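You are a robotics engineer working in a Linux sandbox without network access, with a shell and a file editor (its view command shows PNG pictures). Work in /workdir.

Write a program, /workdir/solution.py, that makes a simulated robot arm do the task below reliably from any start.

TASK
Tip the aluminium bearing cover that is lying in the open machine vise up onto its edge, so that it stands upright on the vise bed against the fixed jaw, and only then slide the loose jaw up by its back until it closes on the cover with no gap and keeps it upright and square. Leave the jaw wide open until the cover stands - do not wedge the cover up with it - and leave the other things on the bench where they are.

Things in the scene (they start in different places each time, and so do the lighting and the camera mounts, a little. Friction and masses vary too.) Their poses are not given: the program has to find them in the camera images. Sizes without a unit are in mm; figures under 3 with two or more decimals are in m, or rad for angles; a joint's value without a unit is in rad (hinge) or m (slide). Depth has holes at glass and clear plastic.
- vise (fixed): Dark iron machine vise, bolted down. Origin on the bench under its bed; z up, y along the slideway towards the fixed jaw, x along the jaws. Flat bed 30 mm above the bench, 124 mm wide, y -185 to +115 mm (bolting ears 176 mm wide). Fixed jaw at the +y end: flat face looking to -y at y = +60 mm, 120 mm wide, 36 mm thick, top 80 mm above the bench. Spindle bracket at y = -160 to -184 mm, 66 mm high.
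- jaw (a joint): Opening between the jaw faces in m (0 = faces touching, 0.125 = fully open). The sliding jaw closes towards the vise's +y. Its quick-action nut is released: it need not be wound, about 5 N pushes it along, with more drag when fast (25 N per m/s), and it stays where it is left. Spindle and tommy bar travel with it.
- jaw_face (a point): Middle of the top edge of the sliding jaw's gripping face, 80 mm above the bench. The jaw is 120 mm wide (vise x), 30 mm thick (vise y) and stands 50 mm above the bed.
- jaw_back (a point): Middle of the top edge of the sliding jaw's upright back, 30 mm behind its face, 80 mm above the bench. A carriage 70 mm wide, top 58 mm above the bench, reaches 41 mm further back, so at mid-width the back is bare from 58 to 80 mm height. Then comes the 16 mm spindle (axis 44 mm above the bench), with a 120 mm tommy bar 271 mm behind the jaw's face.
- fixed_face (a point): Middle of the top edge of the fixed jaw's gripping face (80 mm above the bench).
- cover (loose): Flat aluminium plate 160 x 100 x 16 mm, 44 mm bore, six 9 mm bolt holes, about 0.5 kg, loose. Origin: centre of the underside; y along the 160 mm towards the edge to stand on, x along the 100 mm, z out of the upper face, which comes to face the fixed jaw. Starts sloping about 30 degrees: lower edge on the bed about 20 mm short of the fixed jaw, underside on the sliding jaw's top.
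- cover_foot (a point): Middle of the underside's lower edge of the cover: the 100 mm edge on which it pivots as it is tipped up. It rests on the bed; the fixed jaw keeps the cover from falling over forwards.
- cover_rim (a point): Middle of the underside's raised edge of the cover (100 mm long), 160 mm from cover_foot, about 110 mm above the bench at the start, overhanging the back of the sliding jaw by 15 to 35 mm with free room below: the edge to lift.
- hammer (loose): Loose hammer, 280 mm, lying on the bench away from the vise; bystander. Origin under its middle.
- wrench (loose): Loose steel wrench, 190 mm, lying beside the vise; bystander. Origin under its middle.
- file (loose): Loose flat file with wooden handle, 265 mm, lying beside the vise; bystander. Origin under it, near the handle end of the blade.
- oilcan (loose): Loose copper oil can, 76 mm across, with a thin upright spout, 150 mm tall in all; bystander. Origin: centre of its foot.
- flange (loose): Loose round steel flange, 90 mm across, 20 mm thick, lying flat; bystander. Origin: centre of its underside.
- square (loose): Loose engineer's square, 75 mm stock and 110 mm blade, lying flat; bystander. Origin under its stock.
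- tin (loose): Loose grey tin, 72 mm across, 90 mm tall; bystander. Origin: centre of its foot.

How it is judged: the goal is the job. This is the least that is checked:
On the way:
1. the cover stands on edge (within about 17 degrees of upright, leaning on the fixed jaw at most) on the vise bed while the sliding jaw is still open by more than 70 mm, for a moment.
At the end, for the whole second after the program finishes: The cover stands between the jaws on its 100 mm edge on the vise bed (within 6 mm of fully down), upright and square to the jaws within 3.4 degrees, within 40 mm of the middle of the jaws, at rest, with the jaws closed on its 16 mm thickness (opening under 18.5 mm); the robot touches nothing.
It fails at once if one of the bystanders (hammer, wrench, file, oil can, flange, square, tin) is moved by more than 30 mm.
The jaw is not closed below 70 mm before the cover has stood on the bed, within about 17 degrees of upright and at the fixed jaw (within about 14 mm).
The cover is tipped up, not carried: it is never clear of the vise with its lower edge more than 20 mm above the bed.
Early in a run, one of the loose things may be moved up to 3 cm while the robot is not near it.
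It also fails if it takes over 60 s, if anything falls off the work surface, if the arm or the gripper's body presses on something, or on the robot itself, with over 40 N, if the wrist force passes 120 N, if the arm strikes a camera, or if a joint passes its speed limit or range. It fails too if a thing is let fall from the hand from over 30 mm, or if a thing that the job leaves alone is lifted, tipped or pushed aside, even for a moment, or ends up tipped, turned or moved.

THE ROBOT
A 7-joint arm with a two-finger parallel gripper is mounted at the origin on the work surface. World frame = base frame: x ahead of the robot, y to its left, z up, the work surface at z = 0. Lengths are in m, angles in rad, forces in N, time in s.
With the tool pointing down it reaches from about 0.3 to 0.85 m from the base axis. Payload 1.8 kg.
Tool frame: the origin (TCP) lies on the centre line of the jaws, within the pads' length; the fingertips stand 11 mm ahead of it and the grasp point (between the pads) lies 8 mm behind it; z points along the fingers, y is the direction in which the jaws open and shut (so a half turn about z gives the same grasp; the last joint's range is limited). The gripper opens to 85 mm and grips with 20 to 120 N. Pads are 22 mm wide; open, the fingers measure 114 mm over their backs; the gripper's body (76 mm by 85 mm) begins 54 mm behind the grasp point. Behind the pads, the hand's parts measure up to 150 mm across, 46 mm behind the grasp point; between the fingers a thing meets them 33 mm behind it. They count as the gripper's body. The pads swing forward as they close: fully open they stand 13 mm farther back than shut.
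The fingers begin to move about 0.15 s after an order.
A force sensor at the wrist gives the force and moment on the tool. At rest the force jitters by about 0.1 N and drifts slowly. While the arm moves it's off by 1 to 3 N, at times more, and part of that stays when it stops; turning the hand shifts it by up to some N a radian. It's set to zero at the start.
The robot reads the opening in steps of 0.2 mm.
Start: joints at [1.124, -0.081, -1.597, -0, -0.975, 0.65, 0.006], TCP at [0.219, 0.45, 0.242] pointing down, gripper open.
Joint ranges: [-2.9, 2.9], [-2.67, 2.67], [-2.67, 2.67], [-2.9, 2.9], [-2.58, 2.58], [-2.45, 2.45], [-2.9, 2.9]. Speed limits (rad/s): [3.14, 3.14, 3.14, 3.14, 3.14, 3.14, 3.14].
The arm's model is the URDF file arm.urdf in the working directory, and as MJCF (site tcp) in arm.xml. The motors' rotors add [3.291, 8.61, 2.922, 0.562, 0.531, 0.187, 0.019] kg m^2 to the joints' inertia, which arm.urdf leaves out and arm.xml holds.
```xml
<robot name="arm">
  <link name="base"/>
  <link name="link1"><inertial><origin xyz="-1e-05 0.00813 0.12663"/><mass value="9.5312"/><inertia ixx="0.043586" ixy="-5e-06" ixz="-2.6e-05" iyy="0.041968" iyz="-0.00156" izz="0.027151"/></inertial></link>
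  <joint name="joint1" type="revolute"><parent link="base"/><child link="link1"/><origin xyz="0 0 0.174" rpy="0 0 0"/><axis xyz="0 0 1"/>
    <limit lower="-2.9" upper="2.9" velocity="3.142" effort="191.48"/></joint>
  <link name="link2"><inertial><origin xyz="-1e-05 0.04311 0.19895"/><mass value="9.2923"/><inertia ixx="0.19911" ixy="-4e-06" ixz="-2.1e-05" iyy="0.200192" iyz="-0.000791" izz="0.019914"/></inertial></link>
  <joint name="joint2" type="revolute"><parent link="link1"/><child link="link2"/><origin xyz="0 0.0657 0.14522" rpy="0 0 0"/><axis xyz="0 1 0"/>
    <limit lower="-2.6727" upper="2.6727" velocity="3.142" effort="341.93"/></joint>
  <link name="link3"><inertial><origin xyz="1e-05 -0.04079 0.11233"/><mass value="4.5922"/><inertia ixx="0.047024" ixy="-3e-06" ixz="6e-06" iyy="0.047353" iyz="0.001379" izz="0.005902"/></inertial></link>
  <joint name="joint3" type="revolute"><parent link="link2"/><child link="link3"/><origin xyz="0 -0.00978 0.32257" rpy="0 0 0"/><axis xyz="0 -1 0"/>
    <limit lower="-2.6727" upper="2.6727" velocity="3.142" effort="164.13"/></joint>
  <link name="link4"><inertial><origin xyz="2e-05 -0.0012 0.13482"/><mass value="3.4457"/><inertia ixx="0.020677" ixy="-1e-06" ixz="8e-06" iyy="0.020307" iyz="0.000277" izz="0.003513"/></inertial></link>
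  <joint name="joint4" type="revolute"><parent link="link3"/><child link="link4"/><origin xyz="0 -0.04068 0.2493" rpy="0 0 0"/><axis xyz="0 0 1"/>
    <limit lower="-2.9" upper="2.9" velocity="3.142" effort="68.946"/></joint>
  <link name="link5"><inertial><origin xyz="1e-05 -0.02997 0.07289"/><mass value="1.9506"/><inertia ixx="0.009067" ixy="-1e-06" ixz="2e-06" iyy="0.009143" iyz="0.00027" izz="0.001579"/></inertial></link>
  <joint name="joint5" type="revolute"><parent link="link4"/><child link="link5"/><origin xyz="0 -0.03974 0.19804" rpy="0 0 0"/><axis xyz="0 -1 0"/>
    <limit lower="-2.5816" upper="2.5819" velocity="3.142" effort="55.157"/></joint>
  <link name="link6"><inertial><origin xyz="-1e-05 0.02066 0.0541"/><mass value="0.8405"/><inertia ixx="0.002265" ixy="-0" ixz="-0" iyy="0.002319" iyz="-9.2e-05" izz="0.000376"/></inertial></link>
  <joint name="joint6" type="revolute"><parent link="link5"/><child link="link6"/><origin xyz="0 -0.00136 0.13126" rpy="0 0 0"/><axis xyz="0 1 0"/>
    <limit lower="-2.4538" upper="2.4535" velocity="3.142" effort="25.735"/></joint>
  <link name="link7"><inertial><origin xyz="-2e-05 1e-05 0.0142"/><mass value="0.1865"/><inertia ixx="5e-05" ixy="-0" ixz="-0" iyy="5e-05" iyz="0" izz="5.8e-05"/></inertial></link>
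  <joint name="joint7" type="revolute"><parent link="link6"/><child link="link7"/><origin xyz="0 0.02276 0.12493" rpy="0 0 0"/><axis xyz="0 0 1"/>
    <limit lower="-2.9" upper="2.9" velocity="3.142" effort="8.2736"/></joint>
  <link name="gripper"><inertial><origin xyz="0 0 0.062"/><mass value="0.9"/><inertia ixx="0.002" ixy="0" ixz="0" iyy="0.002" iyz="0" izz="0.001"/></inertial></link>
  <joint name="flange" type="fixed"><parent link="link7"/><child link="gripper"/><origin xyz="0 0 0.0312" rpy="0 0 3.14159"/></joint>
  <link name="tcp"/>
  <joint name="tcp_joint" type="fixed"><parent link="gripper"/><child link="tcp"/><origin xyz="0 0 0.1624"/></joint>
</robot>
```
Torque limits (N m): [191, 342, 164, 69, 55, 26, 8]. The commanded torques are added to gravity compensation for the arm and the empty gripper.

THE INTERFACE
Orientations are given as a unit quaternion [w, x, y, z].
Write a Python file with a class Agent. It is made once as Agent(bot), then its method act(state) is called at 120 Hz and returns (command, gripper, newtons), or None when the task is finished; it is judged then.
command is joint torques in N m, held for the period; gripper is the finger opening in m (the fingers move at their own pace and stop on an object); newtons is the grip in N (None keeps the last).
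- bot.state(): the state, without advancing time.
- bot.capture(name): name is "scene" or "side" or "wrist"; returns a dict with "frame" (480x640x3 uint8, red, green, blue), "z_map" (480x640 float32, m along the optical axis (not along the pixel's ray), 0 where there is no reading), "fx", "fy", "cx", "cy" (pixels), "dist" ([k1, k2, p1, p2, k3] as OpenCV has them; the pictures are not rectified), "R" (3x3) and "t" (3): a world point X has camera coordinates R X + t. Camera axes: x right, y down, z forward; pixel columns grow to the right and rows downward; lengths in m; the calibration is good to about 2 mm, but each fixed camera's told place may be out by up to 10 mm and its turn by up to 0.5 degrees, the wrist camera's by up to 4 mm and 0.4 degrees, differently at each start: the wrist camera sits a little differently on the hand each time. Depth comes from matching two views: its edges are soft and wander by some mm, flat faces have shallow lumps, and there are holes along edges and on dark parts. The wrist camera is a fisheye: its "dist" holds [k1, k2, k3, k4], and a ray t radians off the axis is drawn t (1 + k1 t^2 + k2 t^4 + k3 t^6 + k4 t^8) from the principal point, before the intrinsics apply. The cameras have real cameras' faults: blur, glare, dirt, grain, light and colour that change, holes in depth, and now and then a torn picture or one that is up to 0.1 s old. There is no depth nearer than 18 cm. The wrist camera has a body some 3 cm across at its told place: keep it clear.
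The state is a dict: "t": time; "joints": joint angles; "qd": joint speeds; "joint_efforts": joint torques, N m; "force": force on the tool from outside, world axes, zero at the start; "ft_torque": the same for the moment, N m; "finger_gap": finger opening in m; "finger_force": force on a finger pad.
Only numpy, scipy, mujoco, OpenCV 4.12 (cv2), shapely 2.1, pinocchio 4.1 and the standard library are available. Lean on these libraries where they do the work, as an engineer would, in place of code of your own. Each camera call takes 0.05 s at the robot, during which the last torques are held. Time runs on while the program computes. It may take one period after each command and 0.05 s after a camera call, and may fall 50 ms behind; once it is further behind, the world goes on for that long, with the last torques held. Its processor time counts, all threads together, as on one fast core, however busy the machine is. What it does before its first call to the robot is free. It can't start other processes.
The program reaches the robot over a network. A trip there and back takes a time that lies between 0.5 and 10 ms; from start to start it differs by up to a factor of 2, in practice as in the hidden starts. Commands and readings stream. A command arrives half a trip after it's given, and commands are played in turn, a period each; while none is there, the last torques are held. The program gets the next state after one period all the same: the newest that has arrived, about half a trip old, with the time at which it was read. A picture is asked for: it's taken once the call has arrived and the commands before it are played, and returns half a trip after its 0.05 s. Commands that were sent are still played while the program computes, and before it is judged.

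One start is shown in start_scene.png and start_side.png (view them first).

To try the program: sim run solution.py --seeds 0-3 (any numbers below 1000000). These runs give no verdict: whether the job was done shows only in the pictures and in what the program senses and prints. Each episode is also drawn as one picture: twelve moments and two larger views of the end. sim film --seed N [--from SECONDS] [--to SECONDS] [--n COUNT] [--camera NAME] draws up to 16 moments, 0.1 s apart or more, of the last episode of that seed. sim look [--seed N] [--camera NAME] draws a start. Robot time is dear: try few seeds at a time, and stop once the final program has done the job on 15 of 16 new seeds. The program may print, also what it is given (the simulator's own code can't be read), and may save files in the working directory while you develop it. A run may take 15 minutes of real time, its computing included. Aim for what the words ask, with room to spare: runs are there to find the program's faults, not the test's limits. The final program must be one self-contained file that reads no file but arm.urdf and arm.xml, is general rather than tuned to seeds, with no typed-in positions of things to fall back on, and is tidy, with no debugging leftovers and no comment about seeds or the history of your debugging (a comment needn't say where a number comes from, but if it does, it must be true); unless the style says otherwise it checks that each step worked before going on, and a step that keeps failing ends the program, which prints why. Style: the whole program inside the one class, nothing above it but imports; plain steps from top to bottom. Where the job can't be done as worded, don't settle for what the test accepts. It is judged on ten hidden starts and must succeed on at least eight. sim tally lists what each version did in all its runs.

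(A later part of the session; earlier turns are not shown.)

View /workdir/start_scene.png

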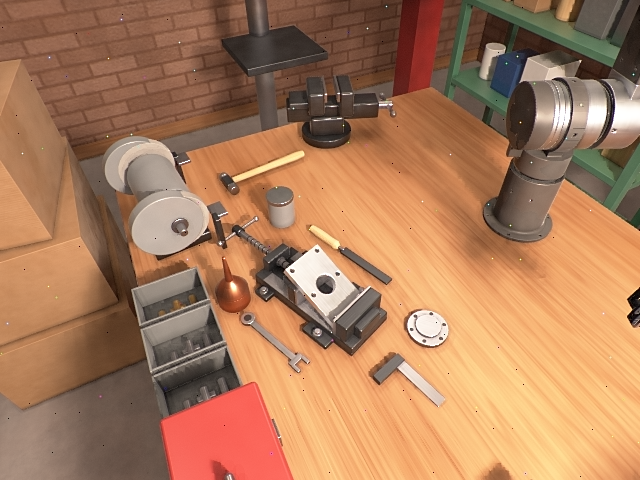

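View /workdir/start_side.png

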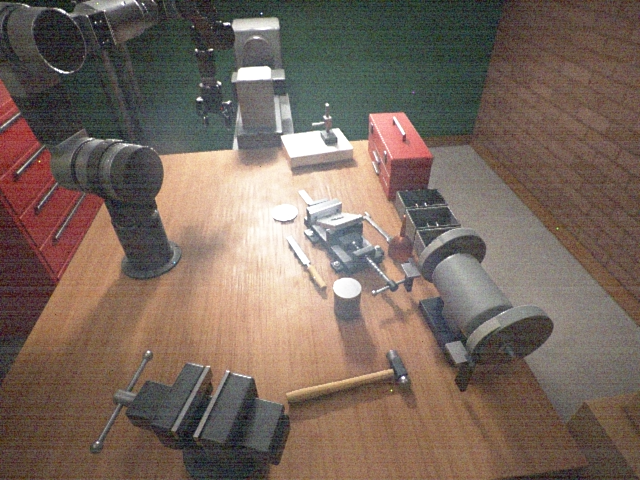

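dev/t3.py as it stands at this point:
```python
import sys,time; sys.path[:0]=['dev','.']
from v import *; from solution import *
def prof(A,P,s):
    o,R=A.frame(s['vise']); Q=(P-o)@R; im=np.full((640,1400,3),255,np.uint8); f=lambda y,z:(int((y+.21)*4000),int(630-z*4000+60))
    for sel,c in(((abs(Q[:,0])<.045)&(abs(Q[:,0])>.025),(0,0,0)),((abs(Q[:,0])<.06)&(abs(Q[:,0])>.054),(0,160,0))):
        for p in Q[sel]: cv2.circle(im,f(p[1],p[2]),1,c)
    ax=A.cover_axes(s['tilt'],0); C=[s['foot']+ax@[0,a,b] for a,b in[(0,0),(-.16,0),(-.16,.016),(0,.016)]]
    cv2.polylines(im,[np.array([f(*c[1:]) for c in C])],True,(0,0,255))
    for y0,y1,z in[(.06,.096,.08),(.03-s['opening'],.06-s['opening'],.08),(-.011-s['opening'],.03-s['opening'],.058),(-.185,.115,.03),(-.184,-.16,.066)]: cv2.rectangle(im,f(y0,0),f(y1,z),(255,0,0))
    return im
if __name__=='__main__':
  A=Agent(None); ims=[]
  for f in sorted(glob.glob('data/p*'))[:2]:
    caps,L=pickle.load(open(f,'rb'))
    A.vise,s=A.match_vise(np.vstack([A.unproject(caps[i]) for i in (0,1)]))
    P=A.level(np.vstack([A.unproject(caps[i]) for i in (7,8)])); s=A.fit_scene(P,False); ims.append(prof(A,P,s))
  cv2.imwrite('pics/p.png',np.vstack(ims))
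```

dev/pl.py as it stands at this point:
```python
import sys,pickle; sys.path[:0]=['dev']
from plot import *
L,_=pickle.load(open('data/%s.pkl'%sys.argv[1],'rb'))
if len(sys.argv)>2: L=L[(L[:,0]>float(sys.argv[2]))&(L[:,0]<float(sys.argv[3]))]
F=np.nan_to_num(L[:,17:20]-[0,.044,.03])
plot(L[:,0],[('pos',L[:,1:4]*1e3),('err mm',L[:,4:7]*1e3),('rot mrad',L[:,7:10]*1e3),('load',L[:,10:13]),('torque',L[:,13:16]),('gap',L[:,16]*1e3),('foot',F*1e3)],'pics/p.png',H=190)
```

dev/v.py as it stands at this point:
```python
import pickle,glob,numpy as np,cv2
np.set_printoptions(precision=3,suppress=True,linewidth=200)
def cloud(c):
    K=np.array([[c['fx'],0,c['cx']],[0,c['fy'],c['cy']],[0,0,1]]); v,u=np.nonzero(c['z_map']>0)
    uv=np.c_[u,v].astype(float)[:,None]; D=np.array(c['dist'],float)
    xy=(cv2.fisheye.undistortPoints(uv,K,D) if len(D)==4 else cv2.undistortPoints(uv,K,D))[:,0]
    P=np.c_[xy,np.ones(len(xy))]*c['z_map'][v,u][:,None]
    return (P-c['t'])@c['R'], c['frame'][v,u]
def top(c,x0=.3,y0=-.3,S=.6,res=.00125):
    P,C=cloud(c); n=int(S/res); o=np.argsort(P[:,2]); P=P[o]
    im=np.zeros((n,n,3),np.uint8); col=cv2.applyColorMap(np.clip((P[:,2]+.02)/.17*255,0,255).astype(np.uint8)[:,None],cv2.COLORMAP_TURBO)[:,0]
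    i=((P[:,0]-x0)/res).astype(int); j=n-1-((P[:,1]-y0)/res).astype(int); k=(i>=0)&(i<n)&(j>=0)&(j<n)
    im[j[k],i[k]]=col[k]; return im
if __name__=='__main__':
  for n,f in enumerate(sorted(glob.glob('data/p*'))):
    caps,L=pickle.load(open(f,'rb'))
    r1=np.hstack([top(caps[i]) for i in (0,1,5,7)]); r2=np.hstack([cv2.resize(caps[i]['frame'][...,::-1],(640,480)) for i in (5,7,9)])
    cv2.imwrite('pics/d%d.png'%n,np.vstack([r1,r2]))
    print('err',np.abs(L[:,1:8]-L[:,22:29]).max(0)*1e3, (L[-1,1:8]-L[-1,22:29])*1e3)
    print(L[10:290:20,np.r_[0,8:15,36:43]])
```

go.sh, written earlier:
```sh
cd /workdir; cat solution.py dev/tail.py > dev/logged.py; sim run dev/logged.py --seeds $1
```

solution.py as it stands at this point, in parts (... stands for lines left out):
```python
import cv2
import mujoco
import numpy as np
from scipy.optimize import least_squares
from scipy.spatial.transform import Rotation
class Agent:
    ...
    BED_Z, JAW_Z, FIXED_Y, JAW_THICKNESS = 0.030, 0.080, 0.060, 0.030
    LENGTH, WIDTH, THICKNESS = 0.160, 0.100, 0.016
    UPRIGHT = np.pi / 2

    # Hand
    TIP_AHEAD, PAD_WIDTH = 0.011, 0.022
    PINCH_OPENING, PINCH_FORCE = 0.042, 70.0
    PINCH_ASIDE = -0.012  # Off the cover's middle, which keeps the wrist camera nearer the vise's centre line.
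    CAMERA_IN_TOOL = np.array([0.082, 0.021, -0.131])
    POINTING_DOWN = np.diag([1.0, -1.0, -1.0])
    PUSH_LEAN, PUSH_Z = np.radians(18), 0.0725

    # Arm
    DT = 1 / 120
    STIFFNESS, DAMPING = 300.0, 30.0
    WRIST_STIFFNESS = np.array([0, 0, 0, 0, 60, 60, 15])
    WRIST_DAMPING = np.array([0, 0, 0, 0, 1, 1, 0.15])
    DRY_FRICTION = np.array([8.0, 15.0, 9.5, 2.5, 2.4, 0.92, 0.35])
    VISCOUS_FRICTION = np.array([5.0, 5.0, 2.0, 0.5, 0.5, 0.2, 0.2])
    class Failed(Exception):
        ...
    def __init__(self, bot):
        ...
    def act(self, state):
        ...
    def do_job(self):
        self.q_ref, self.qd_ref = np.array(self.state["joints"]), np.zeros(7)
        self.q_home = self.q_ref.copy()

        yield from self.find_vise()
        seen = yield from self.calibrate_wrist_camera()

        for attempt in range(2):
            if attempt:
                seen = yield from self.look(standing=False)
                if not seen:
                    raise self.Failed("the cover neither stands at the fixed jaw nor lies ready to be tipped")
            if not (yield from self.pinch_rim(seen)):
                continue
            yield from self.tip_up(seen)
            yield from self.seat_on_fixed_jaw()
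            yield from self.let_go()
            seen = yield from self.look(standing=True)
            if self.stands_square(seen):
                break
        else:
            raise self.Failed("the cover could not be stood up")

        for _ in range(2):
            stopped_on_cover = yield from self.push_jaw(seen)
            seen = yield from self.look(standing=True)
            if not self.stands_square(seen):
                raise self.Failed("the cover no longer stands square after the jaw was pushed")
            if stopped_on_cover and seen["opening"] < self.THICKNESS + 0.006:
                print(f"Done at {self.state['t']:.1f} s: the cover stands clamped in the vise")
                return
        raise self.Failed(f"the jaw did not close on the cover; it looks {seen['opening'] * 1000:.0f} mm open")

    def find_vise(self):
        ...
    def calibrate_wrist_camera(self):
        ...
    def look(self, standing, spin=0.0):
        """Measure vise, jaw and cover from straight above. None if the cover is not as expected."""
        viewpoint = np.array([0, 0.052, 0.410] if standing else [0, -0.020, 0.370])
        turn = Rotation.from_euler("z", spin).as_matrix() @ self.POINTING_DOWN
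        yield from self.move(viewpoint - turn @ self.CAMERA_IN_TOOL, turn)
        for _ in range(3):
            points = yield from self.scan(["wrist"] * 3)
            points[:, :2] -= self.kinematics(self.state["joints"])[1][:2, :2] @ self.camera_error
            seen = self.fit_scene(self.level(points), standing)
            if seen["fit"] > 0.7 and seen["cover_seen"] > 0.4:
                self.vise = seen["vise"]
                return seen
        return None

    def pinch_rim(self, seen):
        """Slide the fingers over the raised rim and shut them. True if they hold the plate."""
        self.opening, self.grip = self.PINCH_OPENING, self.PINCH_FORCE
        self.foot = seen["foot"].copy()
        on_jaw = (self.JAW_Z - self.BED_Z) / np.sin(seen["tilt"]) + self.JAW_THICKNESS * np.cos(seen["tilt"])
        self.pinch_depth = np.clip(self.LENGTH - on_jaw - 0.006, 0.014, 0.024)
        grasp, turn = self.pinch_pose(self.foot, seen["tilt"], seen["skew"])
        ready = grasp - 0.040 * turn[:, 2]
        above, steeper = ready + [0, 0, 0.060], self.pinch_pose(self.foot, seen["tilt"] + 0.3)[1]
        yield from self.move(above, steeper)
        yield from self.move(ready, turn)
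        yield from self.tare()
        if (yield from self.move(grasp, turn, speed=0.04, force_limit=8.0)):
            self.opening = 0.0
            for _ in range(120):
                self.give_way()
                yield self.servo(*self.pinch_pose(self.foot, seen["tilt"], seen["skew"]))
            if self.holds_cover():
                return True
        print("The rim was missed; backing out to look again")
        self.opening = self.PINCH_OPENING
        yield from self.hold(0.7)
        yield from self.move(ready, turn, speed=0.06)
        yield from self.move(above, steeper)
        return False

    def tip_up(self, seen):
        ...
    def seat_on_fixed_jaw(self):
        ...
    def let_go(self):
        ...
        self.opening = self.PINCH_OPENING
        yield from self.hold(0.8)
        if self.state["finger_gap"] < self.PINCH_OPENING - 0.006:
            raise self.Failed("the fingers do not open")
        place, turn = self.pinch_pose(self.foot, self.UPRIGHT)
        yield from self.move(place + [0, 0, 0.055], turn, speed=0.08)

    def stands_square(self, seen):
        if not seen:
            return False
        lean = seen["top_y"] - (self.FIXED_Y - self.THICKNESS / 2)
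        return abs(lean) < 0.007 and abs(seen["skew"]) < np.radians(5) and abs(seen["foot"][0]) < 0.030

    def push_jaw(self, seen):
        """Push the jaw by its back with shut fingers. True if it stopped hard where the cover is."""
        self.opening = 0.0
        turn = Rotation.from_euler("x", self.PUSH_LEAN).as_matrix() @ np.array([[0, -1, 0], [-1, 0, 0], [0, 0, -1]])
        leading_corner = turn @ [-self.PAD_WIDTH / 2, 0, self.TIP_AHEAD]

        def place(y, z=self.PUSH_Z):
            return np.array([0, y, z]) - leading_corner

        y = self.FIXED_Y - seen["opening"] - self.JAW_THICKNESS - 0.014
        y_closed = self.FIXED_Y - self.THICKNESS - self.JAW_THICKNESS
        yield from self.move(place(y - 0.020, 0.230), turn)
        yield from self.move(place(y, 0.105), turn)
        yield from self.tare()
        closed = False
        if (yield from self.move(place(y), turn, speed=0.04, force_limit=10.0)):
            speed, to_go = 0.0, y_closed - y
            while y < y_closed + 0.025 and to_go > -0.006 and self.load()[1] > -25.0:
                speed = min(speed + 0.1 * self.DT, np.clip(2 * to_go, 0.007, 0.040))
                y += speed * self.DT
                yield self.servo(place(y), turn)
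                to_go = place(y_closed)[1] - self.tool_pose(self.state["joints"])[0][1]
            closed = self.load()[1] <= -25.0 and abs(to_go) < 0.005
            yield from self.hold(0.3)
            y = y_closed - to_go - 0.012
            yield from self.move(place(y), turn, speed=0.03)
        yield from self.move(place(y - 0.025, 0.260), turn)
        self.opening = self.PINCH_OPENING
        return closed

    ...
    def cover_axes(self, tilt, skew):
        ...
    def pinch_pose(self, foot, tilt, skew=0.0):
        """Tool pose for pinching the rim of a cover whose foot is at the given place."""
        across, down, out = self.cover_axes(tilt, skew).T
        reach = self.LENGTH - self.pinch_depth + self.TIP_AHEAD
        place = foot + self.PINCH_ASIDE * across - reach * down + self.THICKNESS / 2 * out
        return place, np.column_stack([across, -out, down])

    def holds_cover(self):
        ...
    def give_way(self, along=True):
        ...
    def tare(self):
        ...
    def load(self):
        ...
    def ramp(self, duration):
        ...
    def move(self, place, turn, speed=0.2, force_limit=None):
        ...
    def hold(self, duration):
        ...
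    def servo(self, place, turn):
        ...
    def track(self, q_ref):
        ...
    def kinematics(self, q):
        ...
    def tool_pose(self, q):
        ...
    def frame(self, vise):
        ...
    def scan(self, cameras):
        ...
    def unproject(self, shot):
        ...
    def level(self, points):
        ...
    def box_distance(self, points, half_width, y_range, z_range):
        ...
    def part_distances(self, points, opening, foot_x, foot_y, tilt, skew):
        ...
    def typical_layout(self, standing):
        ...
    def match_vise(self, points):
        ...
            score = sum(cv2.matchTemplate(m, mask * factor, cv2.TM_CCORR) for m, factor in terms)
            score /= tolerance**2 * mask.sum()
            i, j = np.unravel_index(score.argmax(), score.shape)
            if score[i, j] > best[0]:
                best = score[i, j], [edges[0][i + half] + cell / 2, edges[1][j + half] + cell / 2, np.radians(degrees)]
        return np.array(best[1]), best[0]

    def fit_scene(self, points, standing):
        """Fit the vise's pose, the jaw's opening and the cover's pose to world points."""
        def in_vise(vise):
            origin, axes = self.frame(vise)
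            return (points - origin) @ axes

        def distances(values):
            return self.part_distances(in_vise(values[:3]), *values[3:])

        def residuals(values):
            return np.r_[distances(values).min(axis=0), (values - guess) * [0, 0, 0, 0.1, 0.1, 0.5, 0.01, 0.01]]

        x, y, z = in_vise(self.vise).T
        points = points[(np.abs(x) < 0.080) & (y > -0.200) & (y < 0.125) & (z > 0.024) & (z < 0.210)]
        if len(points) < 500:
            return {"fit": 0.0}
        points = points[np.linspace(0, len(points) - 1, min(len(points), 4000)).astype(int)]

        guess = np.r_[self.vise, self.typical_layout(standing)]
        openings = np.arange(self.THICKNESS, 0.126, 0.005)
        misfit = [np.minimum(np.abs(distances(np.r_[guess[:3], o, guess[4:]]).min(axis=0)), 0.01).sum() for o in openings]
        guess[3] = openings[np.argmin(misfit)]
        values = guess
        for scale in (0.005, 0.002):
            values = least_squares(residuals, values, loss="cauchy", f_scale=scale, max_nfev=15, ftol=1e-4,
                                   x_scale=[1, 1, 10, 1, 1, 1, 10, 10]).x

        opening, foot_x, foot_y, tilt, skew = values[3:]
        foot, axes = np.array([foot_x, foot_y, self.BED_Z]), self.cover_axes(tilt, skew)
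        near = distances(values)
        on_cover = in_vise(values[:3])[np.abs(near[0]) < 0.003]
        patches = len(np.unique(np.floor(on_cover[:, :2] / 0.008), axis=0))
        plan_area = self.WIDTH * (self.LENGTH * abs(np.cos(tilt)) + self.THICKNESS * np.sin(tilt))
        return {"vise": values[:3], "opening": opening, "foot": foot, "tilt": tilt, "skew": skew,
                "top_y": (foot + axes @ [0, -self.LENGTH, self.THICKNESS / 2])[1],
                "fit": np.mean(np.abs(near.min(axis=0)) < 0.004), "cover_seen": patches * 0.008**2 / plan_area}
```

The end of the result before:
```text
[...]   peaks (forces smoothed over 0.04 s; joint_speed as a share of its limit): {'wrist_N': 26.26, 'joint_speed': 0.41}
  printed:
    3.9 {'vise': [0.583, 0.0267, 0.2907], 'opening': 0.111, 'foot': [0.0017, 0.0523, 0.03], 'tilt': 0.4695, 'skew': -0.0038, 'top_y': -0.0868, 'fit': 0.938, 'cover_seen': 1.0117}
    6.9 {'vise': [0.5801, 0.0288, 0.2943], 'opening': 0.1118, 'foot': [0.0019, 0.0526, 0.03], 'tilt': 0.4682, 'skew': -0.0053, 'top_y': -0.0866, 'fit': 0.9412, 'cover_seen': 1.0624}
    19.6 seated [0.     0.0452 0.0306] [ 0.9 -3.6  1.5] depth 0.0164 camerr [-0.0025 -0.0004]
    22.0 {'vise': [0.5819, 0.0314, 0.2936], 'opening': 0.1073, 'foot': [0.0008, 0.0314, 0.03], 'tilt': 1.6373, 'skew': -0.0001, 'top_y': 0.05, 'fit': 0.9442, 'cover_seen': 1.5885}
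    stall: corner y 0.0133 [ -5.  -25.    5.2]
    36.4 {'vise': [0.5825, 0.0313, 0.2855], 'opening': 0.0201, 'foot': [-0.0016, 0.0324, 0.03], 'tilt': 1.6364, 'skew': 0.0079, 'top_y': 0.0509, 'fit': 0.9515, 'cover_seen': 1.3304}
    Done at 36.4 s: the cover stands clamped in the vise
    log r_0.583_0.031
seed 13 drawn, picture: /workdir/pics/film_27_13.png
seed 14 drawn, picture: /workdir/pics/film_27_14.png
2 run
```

```bash
cd /workdir; cat > dev/t4.py <<'E'
import sys; sys.path[:0]=['dev','.']
from t3 import *
def prof2(A,P,s):
    P=P.copy(); im=prof(A,P,s); return im
A=Agent(None); L,S=pickle.load(open('data/%s.pkl'%sys.argv[1],'rb'))
import t3
ims=[]
for P,st,v,r in S[-2:]:
    o,R=A.frame(r['vise']); Q=(P-o)@R; im=np.full((620,1400,3),255,np.uint8); f=lambda y,z:(int((y+.21)*4000),int(660-z*3200))
    for sel,c in(((abs(Q[:,0])<.045),(0,0,0)),((abs(Q[:,0])<.06)&(abs(Q[:,0])>.054),(0,160,0))):
        for p in Q[sel]: cv2.circle(im,f(p[1],p[2]),1,c)
    s=r;ax=A.cover_axes(s['tilt'],0); C=[s['foot']+ax@[0,a,b] for a,b in[(0,0),(-.16,0),(-.16,.016),(0,.016)]]
    cv2.polylines(im,[np.array([f(*c[1:]) for c in C])],True,(0,0,255))
    for y0,y1,z in[(.06,.096,.08),(.03-s['opening'],.06-s['opening'],.08),(-.011-s['opening'],.03-s['opening'],.058),(-.185,.115,.03),(-.184,-.16,.066)]: cv2.rectangle(im,f(y0,0),f(y1,z),(255,0,0))
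    ims.append(im)
cv2.imwrite('pics/q.png',np.vstack(ims))
E
python dev/t4.py r_0.583_0.031; python dev/pl.py r_0.583_0.031
```

View /workdir/pics/q.png

View /workdir/pics/p.png

View /workdir/pics/film_27_14.png

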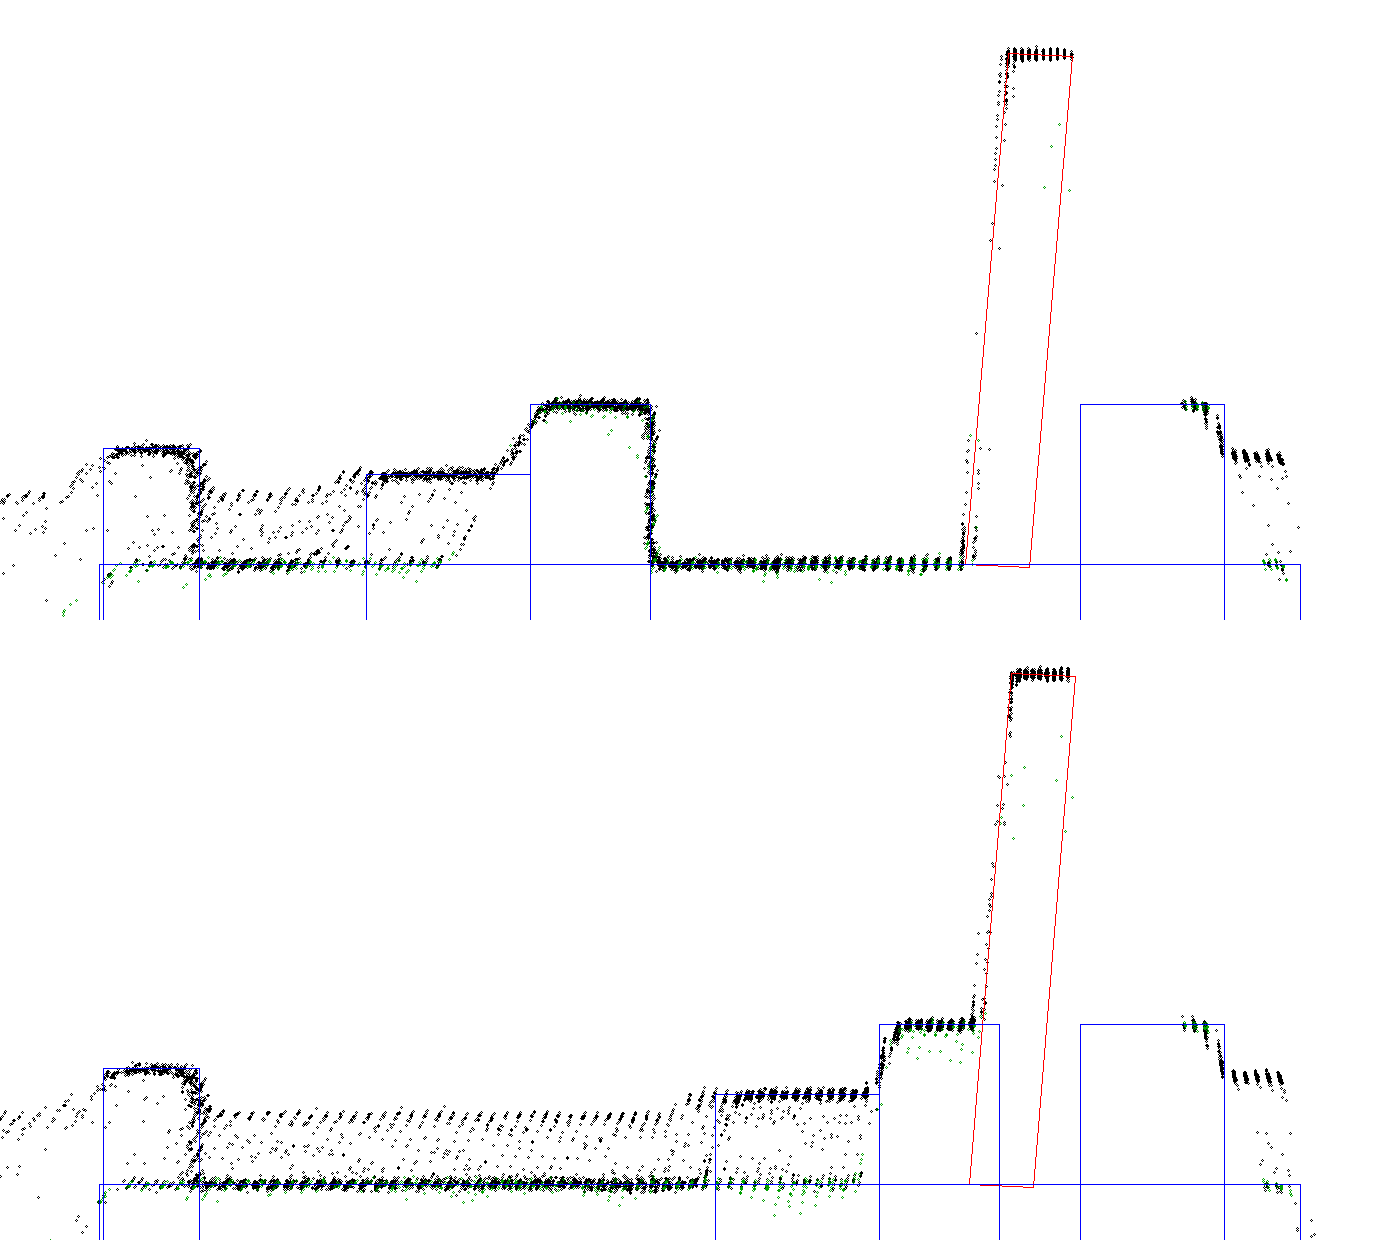

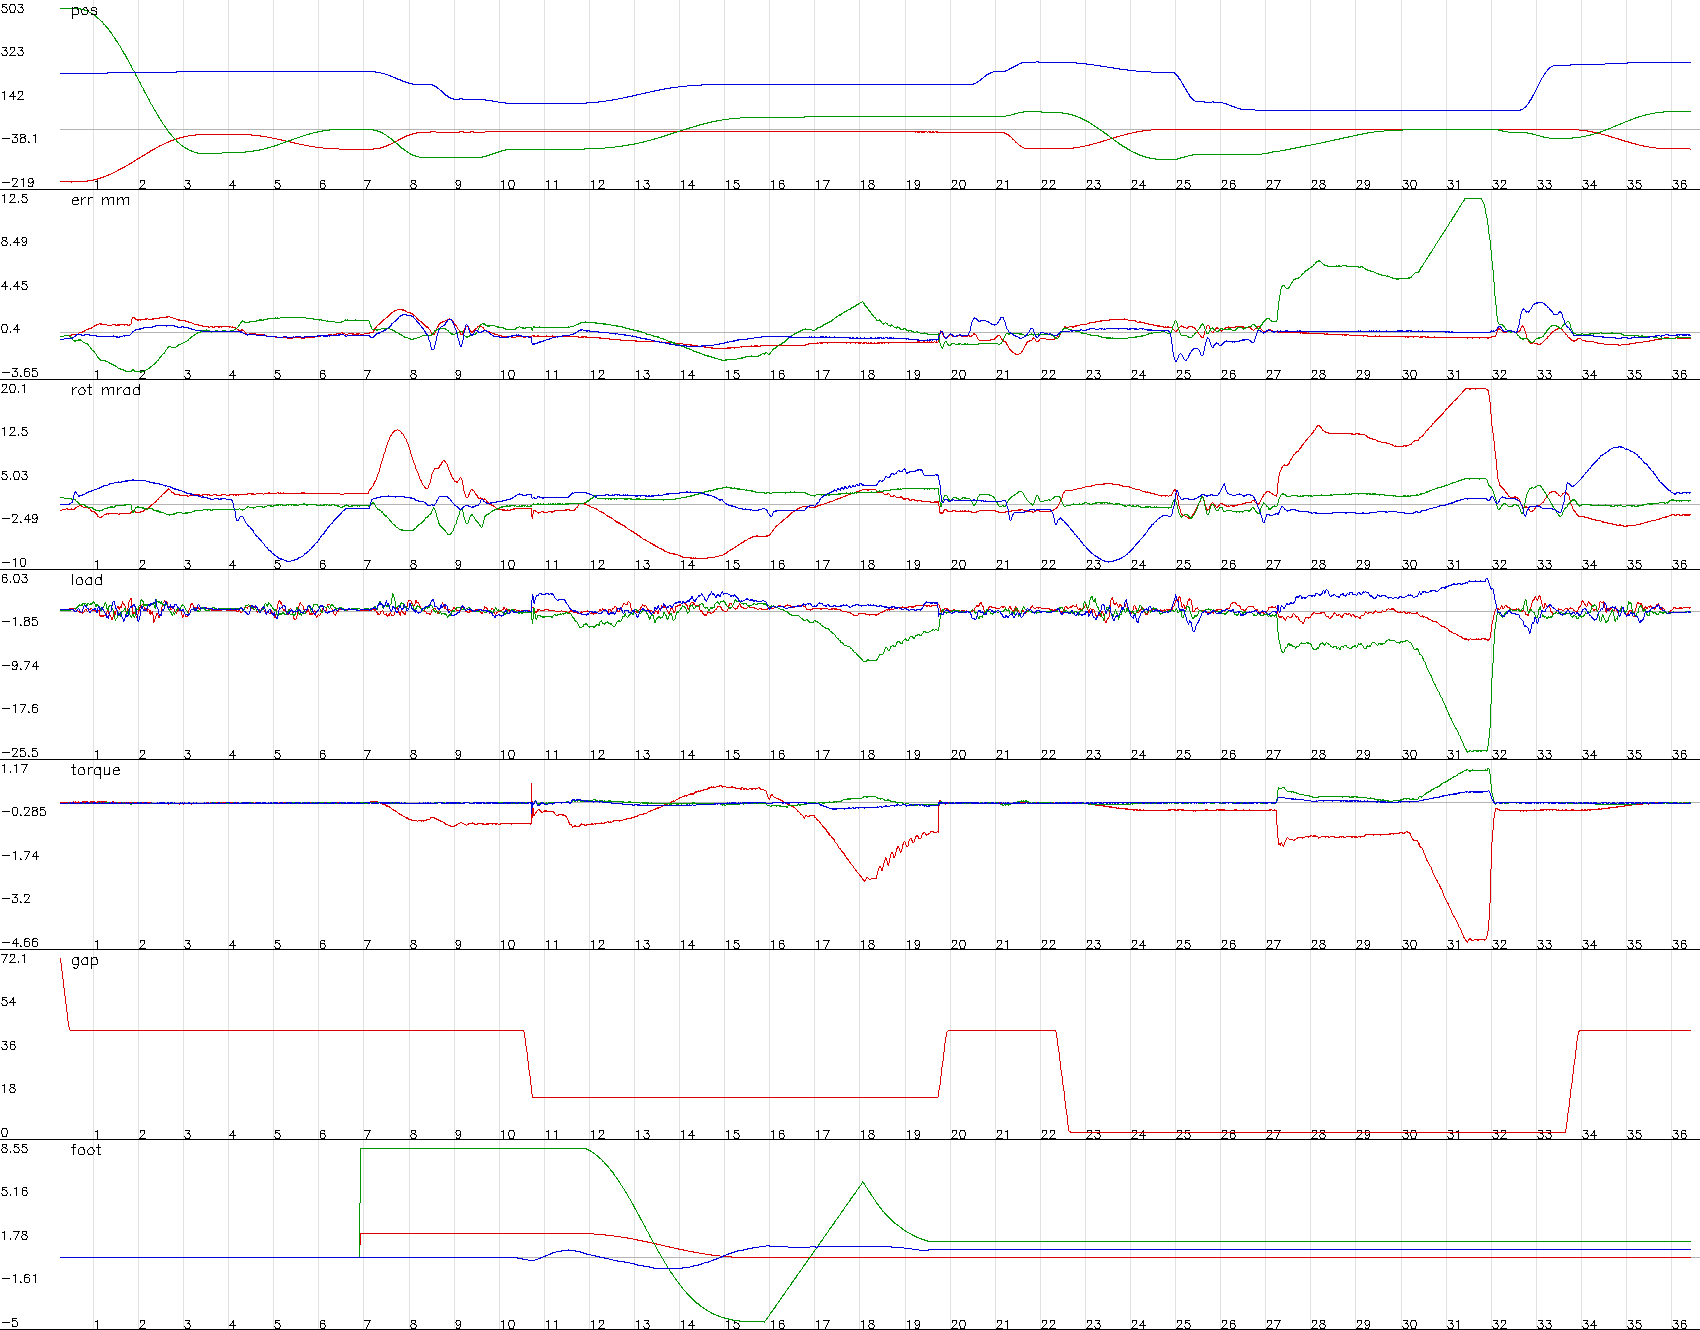

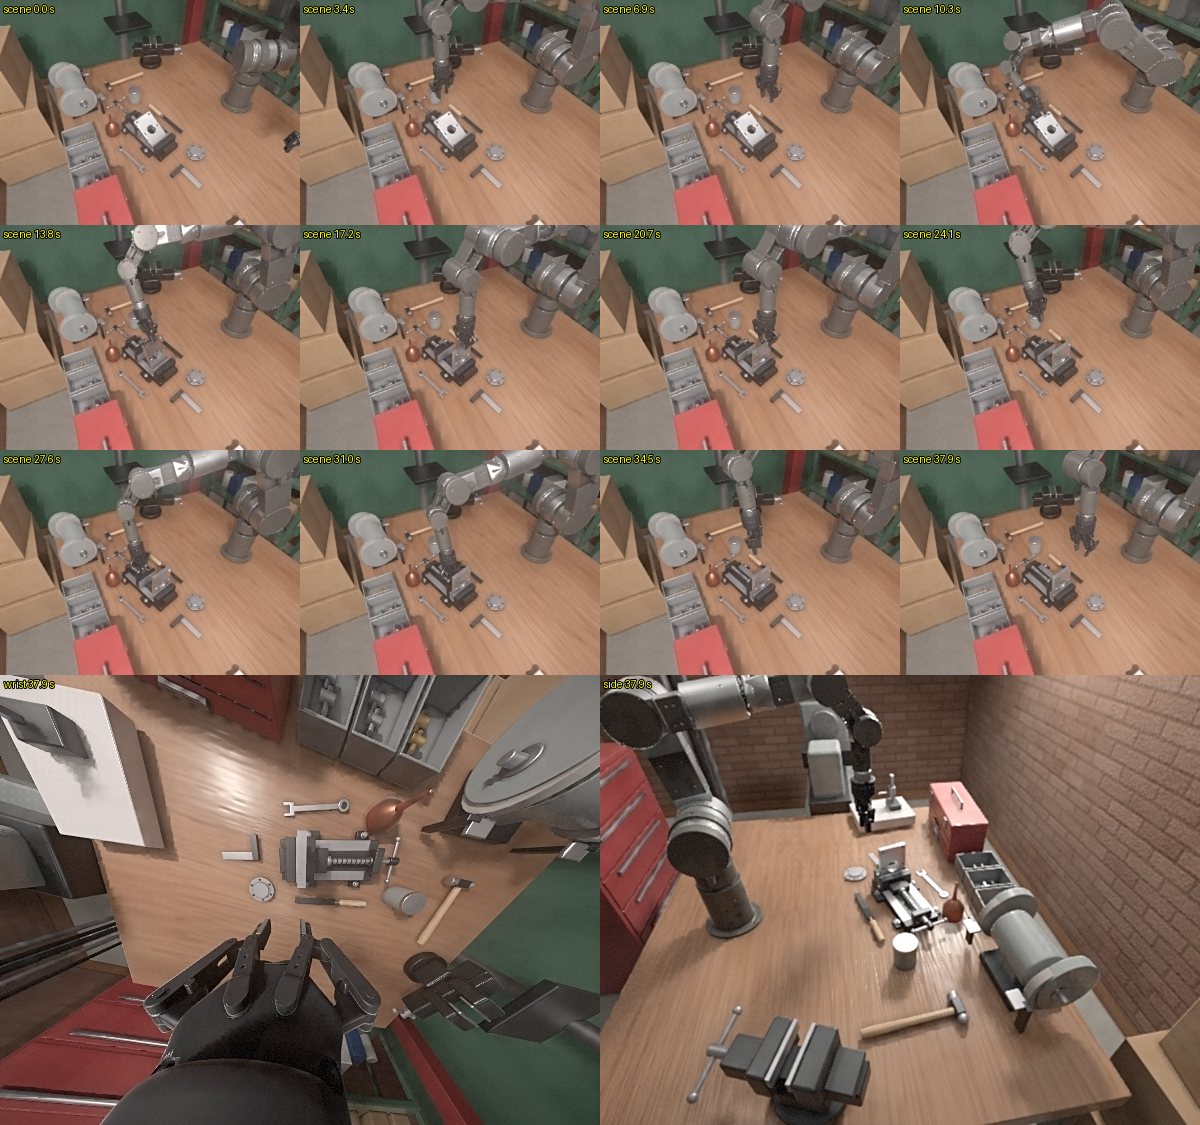

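```bash
cd /workdir; python - <<'E'
s=open('solution.py').read()
def rep(a,b):
    global s
    assert s.count(a)==1,a
    s=s.replace(a,b)
def block(a,b,new):
    global s
    i=s.index(a); j=s.index(b,i); s=s[:i]+new+s[j:]
rep("[0, 0.052, 0.410]","[0, -0.080, 0.410]")
rep("from straight above. None","from above. None")
rep("""        y_closed = self.FIXED_Y - self.THICKNESS - self.JAW_THICKNESS
""","""        y_closed = self.foot[1] - self.JAW_THICKNESS  # The foot was placed by touch against the fixed jaw.
""")
rep("abs(to_go) < 0.005","abs(to_go) < 0.003")
block("    def fit_scene","        x, y, z = in_vise",'''    def fit_scene(self, points, standing):
        """Fit the vise's pose, the jaw's opening and the cover's pose to world points.

        A standing cover hides the fixed jaw, so the vise's pose is then kept as it is.
        """
        kept = 3 if standing else 0

        def in_vise(vise):
            origin, axes = self.frame(vise)
            return (points - origin) @ axes

        def distances(values):
            return self.part_distances(in_vise(values[:3]), *values[3:])

        def residuals(free):
            return distances(np.r_[self.vise[:kept], free]).min(axis=0)

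''')
block("        guess = np.r_[self.vise","        opening, foot_x, foot_y, tilt, skew = values",'''        guesses = [np.r_[self.vise, opening, self.typical_layout(standing)[1:]]
                   for opening in np.arange(self.THICKNESS, 0.126, 0.005)]
        values = min(guesses, key=lambda guess: np.minimum(np.abs(residuals(guess[kept:])), 0.01).sum())
        units = np.array([1, 1, 10, 1, 1, 1, 10, 10])
        for scale in (0.005, 0.002):
            values[kept:] = least_squares(residuals, values[kept:], x_scale=units[kept:], loss="cauchy",
                                          f_scale=scale, max_nfev=15, ftol=1e-4).x

''')
open('solution.py','w').write(s)
E
bash dev/go.sh 15-17
```

```text
seed 15: ran (36.85 s, 0.1 s of it while the program computed)
  peaks (forces smoothed over 0.04 s; joint_speed as a share of its limit): {'wrist_N': 27.78, 'joint_speed': 0.51}
  printed:
    3.1 {'vise': [0.5641, 0.1296, 5.9182], 'opening': 0.1082, 'foot': [-0.0056, 0.0527, 0.03], 'tilt': 0.4737, 'skew': -0.0007, 'top_y': -0.086, 'fit': 0.9352, 'cover_seen': 1.0134}
    6.3 {'vise': [0.5688, 0.135, 5.9205], 'opening': 0.1099, 'foot': [-0.0041, 0.053, 0.03], 'tilt': 0.4724, 'skew': 0.0001, 'top_y': -0.0859, 'fit': 0.9448, 'cover_seen': 1.047}
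    19.1 seated [-0.      0.0459  0.0307] [ 0.3 -3.6  0.6] depth 0.0174 camerr [-0.002  -0.0045]
    21.5 {'vise': [0.5691, 0.13, 5.9205], 'opening': 0.1052, 'foot': [-0.0009, 0.0436, 0.03], 'tilt': 1.5725, 'skew': 0.0046, 'top_y': 0.0518, 'fit': 0.9688, 'cover_seen': 1.6127}
    stall: corner y 0.0151 [ -0.6 -25.1  12.6]
    35.4 {'vise': [0.5691, 0.13, 5.9205], 'opening': 0.0159, 'foot': [-0.0016, 0.0452, 0.03], 'tilt': 1.5623, 'skew': -0.0005, 'top_y': 0.0518, 'fit': 0.9735, 'cover_seen': 1.5109}
    Done at 35.4 s: the cover stands clamped in the vise
    log r_0.569_0.130
seed 16: ran (37.22 s, 0.05 s of it while the program computed)
  peaks (forces smoothed over 0.04 s; joint_speed as a share of its limit): {'wrist_N': 28.39, 'joint_speed': 0.41}
  printed:
    3.6 {'vise': [0.5547, 0.0415, 6.1667], 'opening': 0.1095, 'foot': [-0.0069, 0.0527, 0.03], 'tilt': 0.473, 'skew': -0.0098, 'top_y': -0.0861, 'fit': 0.9355, 'cover_seen': 1.0858}
    6.7 {'vise': [0.5522, 0.0467, 6.1632], 'opening': 0.1104, 'foot': [-0.0064, 0.0526, 0.03], 'tilt': 0.4723, 'skew': -0.0035, 'top_y': -0.0863, 'fit': 0.9392, 'cover_seen': 1.0427}
    19.1 seated [-0.      0.044   0.0305] [-0.3 -3.5  0.6] depth 0.0174 camerr [-0.004  -0.0009]
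    21.6 {'vise': [0.556, 0.0453, 6.1632], 'opening': 0.1065, 'foot': [-0.0006, 0.0431, 0.03], 'tilt': 1.5776, 'skew': -0.0046, 'top_y': 0.0522, 'fit': 0.9748, 'cover_seen': 1.5724}
    stall: corner y 0.0151 [ -3.4 -25.1  11.6]
    35.8 {'vise': [0.556, 0.0453, 6.1632], 'opening': 0.0162, 'foot': [-0.0009, 0.0438, 0.03], 'tilt': 1.5744, 'skew': -0.0055, 'top_y': 0.0524, 'fit': 0.9728, 'cover_seen': 1.5835}
    Done at 35.8 s: the cover stands clamped in the vise
    log r_0.556_0.045
seed 17: ran (37.66 s, 0.05 s of it while the program computed)
  peaks (forces smoothed over 0.04 s; joint_speed as a share of its limit): {'wrist_N': 28.03, 'joint_speed': 0.4}
  printed:
    3.9 {'vise': [0.5833, -0.0132, 6.1801], 'opening': 0.1115, 'foot': [-0.0002, 0.0526, 0.03], 'tilt': 0.4804, 'skew': -0.0062, 'top_y': -0.0856, 'fit': 0.9332, 'cover_seen': 1.0718}
    6.9 {'vise': [0.5857, -0.014, 6.1745], 'opening': 0.1081, 'foot': [-0.001, 0.0525, 0.03], 'tilt': 0.4815, 'skew': 0.0011, 'top_y': -0.0856, 'fit': 0.9422, 'cover_seen': 1.0594}
    19.5 seated [-0.      0.0448  0.0312] [-1.1 -3.8  0.3] depth 0.0195 camerr [ 0.0015 -0.001 ]
    21.9 {'vise': [0.5841, -0.0148, 6.1745], 'opening': 0.1042, 'foot': [0.0001, 0.0432, 0.03], 'tilt': 1.5751, 'skew': -0.0056, 'top_y': 0.0519, 'fit': 0.9695, 'cover_seen': 1.5716}
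    stall: corner y 0.0159 [ -4.6 -25.   10.6]
    36.2 {'vise': [0.5841, -0.0148, 6.1745], 'opening': 0.0162, 'foot': [-0.0005, 0.0437, 0.03], 'tilt': 1.575, 'skew': -0.0016, 'top_y': 0.0524, 'fit': 0.9695, 'cover_seen': 1.574}
    Done at 36.2 s: the cover stands clamped in the vise
    log r_0.584_-0.015
seed 15 drawn, picture: /workdir/pics/film_30_15.png
seed 16 drawn, picture: /workdir/pics/film_30_16.png
seed 17 drawn, picture: /workdir/pics/film_30_17.png
3 run
```

```bash
cd /workdir; python - <<'E'
s=open('solution.py').read()
def rep(a,b):
    global s
    assert s.count(a)==1,a
    s=s.replace(a,b)
def block(a,b,new):
    global s
    i=s.index(a); j=s.index(b,i); s=s[:i]+new+s[j:]
block("    def stands_square","    def push_jaw",'''    def stands_square(self, seen, degrees):
        """Whether the cover was seen at the fixed jaw, between its ends, upright and square within the angle."""
        if not seen:
            return False
        aside, gap = seen["foot"][0], self.FIXED_Y - self.THICKNESS - seen["foot"][1]
        crooked = max(abs(seen["tilt"] - self.UPRIGHT), abs(seen["skew"]))
        return abs(aside) < 0.030 and abs(gap) < 0.006 and crooked < np.radians(degrees)

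''')
rep("if self.stands_square(seen):","if self.stands_square(seen, degrees=6):")
rep("if not self.stands_square(seen):","if not self.stands_square(seen, degrees=6):")
rep("""            if stopped_on_cover and seen["opening"] < self.THICKNESS + 0.006:""","""            if stopped_on_cover and seen["opening"] < self.THICKNESS + 0.002 and self.stands_square(seen, degrees=2):""")
rep("the jaw did not close on the cover; it looks","the jaw did not close squarely on the cover; it looks")
block("    PINCH_ASIDE =","    CAMERA_IN","    PINCH_X = -0.012  # Off the centre line, so that the wrist camera sticks out less towards the things beside the vise.\n")
rep("self.PINCH_ASIDE * across","self.pinch_aside * across")
rep("""        grasp, turn = self.pinch_pose(self.foot, seen""","""        self.pinch_aside = np.clip(self.PINCH_X - self.foot[0], -0.030, 0.030)
        grasp, turn = self.pinch_pose(self.foot, seen""")
block("        opening, foot_x, foot_y, tilt, skew = values","\0","") if 0 else None
s=s[:s.index("        opening, foot_x, foot_y, tilt, skew = values")]+'''        opening, foot_x, foot_y, tilt, skew = values[3:]
        near = distances(values)
        on_cover = in_vise(values[:3])[np.abs(near[0]) < 0.003]
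        patches = len(np.unique(np.floor(on_cover / 0.008), axis=0))
        return {"vise": values[:3], "opening": opening, "foot": np.array([foot_x, foot_y, self.BED_Z]),
                "tilt": tilt, "skew": skew, "fit": np.mean(np.abs(near.min(axis=0)) < 0.004),
                "cover_seen": patches * 0.008**2 / (self.WIDTH * self.LENGTH)}
'''
rep('seen["cover_seen"] > 0.4','seen["cover_seen"] > 0.3')
open('solution.py','w').write(s)
E
cat > dev/t5.py <<'E'
import sys; sys.path[:0]=['dev','.']
from v import *; from solution import *
from scipy import ndimage as ni
A=Agent(None); fmt=lambda r:{k:np.round(x,4).tolist() for k,x in r.items()}
print('neighbours (vise frame, mm), from the scene camera')
for f in sorted(glob.glob('data/s_*')):
    v,C=pickle.load(open(f,'rb')); A.vise=v; P=A.unproject(C[0]); r=A.fit_scene(A.level(P),False); o,R=A.frame(r['vise']); Q=(P-o)@R
    out=[]
    for sg in(1,-1):
        k=(sg*Q[:,0]>.08)&(sg*Q[:,0]<.19)&(Q[:,1]<-.1)&(Q[:,1]>-.36)&(Q[:,2]>.045)&(Q[:,2]<.16)&(P[:,0]<.76)
        out.append((np.median(Q[k],0)*1e3).round() if k.sum() else None)
    print(f,out)
for f in ['r_0.569_0.130','r_0.584_-0.015']:
    L,S=pickle.load(open('data/%s.pkl'%f,'rb'))
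    for P,st,v,r in S[1:]:
        A.vise=v; print(st,fmt(A.fit_scene(P.astype(float),st))); w=A.fit_scene(P.astype(float),not st); print('  wrong hypothesis',round(w['fit'],2),round(w['cover_seen'],2),round(w['tilt'],2))
    P,st,v,r=S[1]; o,R=A.frame(r['vise']); Q=(P-o)@R; d=A.part_distances(Q,r['opening'],*r['foot'][:2],r['tilt'],r['skew'])
    for dx,dy,yaw in[(.03,0,0),(-.03,0,0),(0,-.025,0),(.02,-.02,.1)]:
        Q2=Q.copy(); k=(d[0]<.004)&(d[2]>.002); Q2[k]=(Q2[k]-r['foot'])@A.frame([0,0,yaw])[1].T+r['foot']+[dx,dy,0]; A.vise=v; print('  moved',dx,dy,yaw,fmt(A.fit_scene(Q2@R.T+o,False)))
E
python dev/t5.py
```

```text
neighbours (vise frame, mm), from the scene camera
data/s_0.507_0.063.pkl [array([ 126., -185.,   62.]), array([-123., -278.,   82.])]
data/s_0.513_-0.045.pkl [array([ 133., -185.,   60.]), array([-124., -267.,   78.])]
data/s_0.513_0.051.pkl [array([ 125., -183.,   61.]), array([-127., -282.,   83.])]
data/s_0.519_0.051.pkl [array([ 132., -189.,   84.]), array([-115., -284.,   60.])]
data/s_0.519_0.159.pkl [array([ 133., -177.,   77.]), array([-115., -273.,   59.])]
data/s_0.531_-0.003.pkl [array([ 142., -186.,   83.]), array([-134., -296.,   61.])]
data/s_0.531_0.045.pkl [array([ 133., -169.,   63.]), array([-121., -274.,   80.])]
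data/s_0.537_0.111.pkl [array([ 126., -193.,   60.]), array([-127., -270.,   71.])]
data/s_0.537_0.165.pkl [array([ 133., -179.,   65.]), array([-129., -271.,   89.])]
data/s_0.549_0.003.pkl [array([ 137., -193.,   63.]), array([-111., -276.,   73.])]
data/s_0.555_0.045.pkl [array([ 135., -196.,   58.]), array([-121., -284.,   69.])]
data/s_0.561_0.087.pkl [array([ 133., -176.,   60.]), array([-121., -281.,   77.])]
data/s_0.561_0.135.pkl [array([ 138., -186.,   77.]), array([-115., -285.,   55.])]
data/s_0.573_0.027.pkl [array([ 122., -188.,   60.]), array([-112., -291.,   77.])]
data/s_0.579_0.033.pkl [array([ 119., -174.,   64.]), array([-113., -287.,   76.])]
data/s_0.579_0.087.pkl [array([ 124., -173.,   71.]), array([-119., -281.,   87.])]
data/s_0.579_0.159.pkl [array([ 137., -171.,   58.]), array([-127., -289.,   81.])]
data/s_0.585_-0.009.pkl [array([ 139., -188.,   63.]), array([-118., -280.,   84.])]
data/s_0.585_0.141.pkl [array([ 126., -185.,   88.]), array([-119., -266.,   63.])]
data/s_0.591_0.009.pkl [array([ 131., -186.,   86.]), array([-117., -286.,   65.])]
False {'vise': [0.5688, 0.135, 5.9205], 'opening': 0.1099, 'foot': [-0.0041, 0.053, 0.03], 'tilt': 0.4724, 'skew': 0.0001, 'fit': 0.9448, 'cover_seen': 1.48}
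  wrong hypothesis 0.88 1.5 0.47
True {'vise': [0.5691, 0.13, 5.9205], 'opening': 0.1052, 'foot': [-0.0009, 0.0436, 0.03], 'tilt': 1.5725, 'skew': 0.0046, 'fit': 0.9688, 'cover_seen': 1.168}
  wrong hypothesis 0.68 0.39 0.53
True {'vise': [0.5691, 0.13, 5.9205], 'opening': 0.0159, 'foot': [-0.0016, 0.0452, 0.03], 'tilt': 1.5623, 'skew': -0.0005, 'fit': 0.9735, 'cover_seen': 0.84}
  wrong hypothesis 0.73 0.0 0.66
  moved 0.03 0 0 {'vise': [0.5689, 0.135, 5.923], 'opening': 0.1126, 'foot': [0.0251, 0.0528, 0.03], 'tilt': 0.4727, 'skew': -0.0005, 'fit': 0.9415, 'cover_seen': 1.548}
  moved -0.03 0 0 {'vise': [0.5693, 0.1349, 5.9181], 'opening': 0.1102, 'foot': [-0.0329, 0.0526, 0.03], 'tilt': 0.473, 'skew': 0.0015, 'fit': 0.9432, 'cover_seen': 1.504}
  moved 0 -0.025 0 {'vise': [0.5688, 0.135, 5.9206], 'opening': 0.1099, 'foot': [-0.0029, 0.0221, 0.03], 'tilt': 0.6109, 'skew': 0.0054, 'fit': 0.8065, 'cover_seen': 0.992}
  moved 0.02 -0.02 0.1 {'vise': [0.5687, 0.135, 5.922], 'opening': 0.1124, 'foot': [0.0154, 0.0327, 0.03], 'tilt': 0.4732, 'skew': 0.0983, 'fit': 0.945, 'cover_seen': 1.524}
False {'vise': [0.5857, -0.014, 6.1745], 'opening': 0.1081, 'foot': [-0.001, 0.0525, 0.03], 'tilt': 0.4815, 'skew': 0.0011, 'fit': 0.9422, 'cover_seen': 1.476}
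  wrong hypothesis 0.94 1.5 0.48
True {'vise': [0.5841, -0.0148, 6.1745], 'opening': 0.1042, 'foot': [0.0001, 0.0432, 0.03], 'tilt': 1.5751, 'skew': -0.0056, 'fit': 0.9695, 'cover_seen': 1.144}
  wrong hypothesis 0.67 0.37 0.55
True {'vise': [0.5841, -0.0148, 6.1745], 'opening': 0.0162, 'foot': [-0.0005, 0.0437, 0.03], 'tilt': 1.575, 'skew': -0.0016, 'fit': 0.9695, 'cover_seen': 0.832}
  wrong hypothesis 0.72 0.06 0.14
  moved 0.03 0 0 {'vise': [0.5865, -0.0141, 6.1712], 'opening': 0.1102, 'foot': [0.0274, 0.0525, 0.03], 'tilt': 0.482, 'skew': 0.0049, 'fit': 0.9358, 'cover_seen': 1.452}
  moved -0.03 0 0 {'vise': [0.5863, -0.0139, 6.1702], 'opening': 0.1114, 'foot': [-0.0317, 0.0522, 0.03], 'tilt': 0.4819, 'skew': 0.006, 'fit': 0.9398, 'cover_seen': 1.488}
  moved 0 -0.025 0 {'vise': [0.5856, -0.014, 6.1753], 'opening': 0.1078, 'foot': [-0.0031, 0.0554, 0.03], 'tilt': 0.506, 'skew': 0.0057, 'fit': 0.8378, 'cover_seen': 1.196}
  moved 0.02 -0.02 0.1 {'vise': [0.5856, -0.0139, 6.1761], 'opening': 0.1097, 'foot': [0.017, 0.0259, 0.03], 'tilt': 0.6216, 'skew': 0.0863, 'fit': 0.8092, 'cover_seen': 1.016}
```

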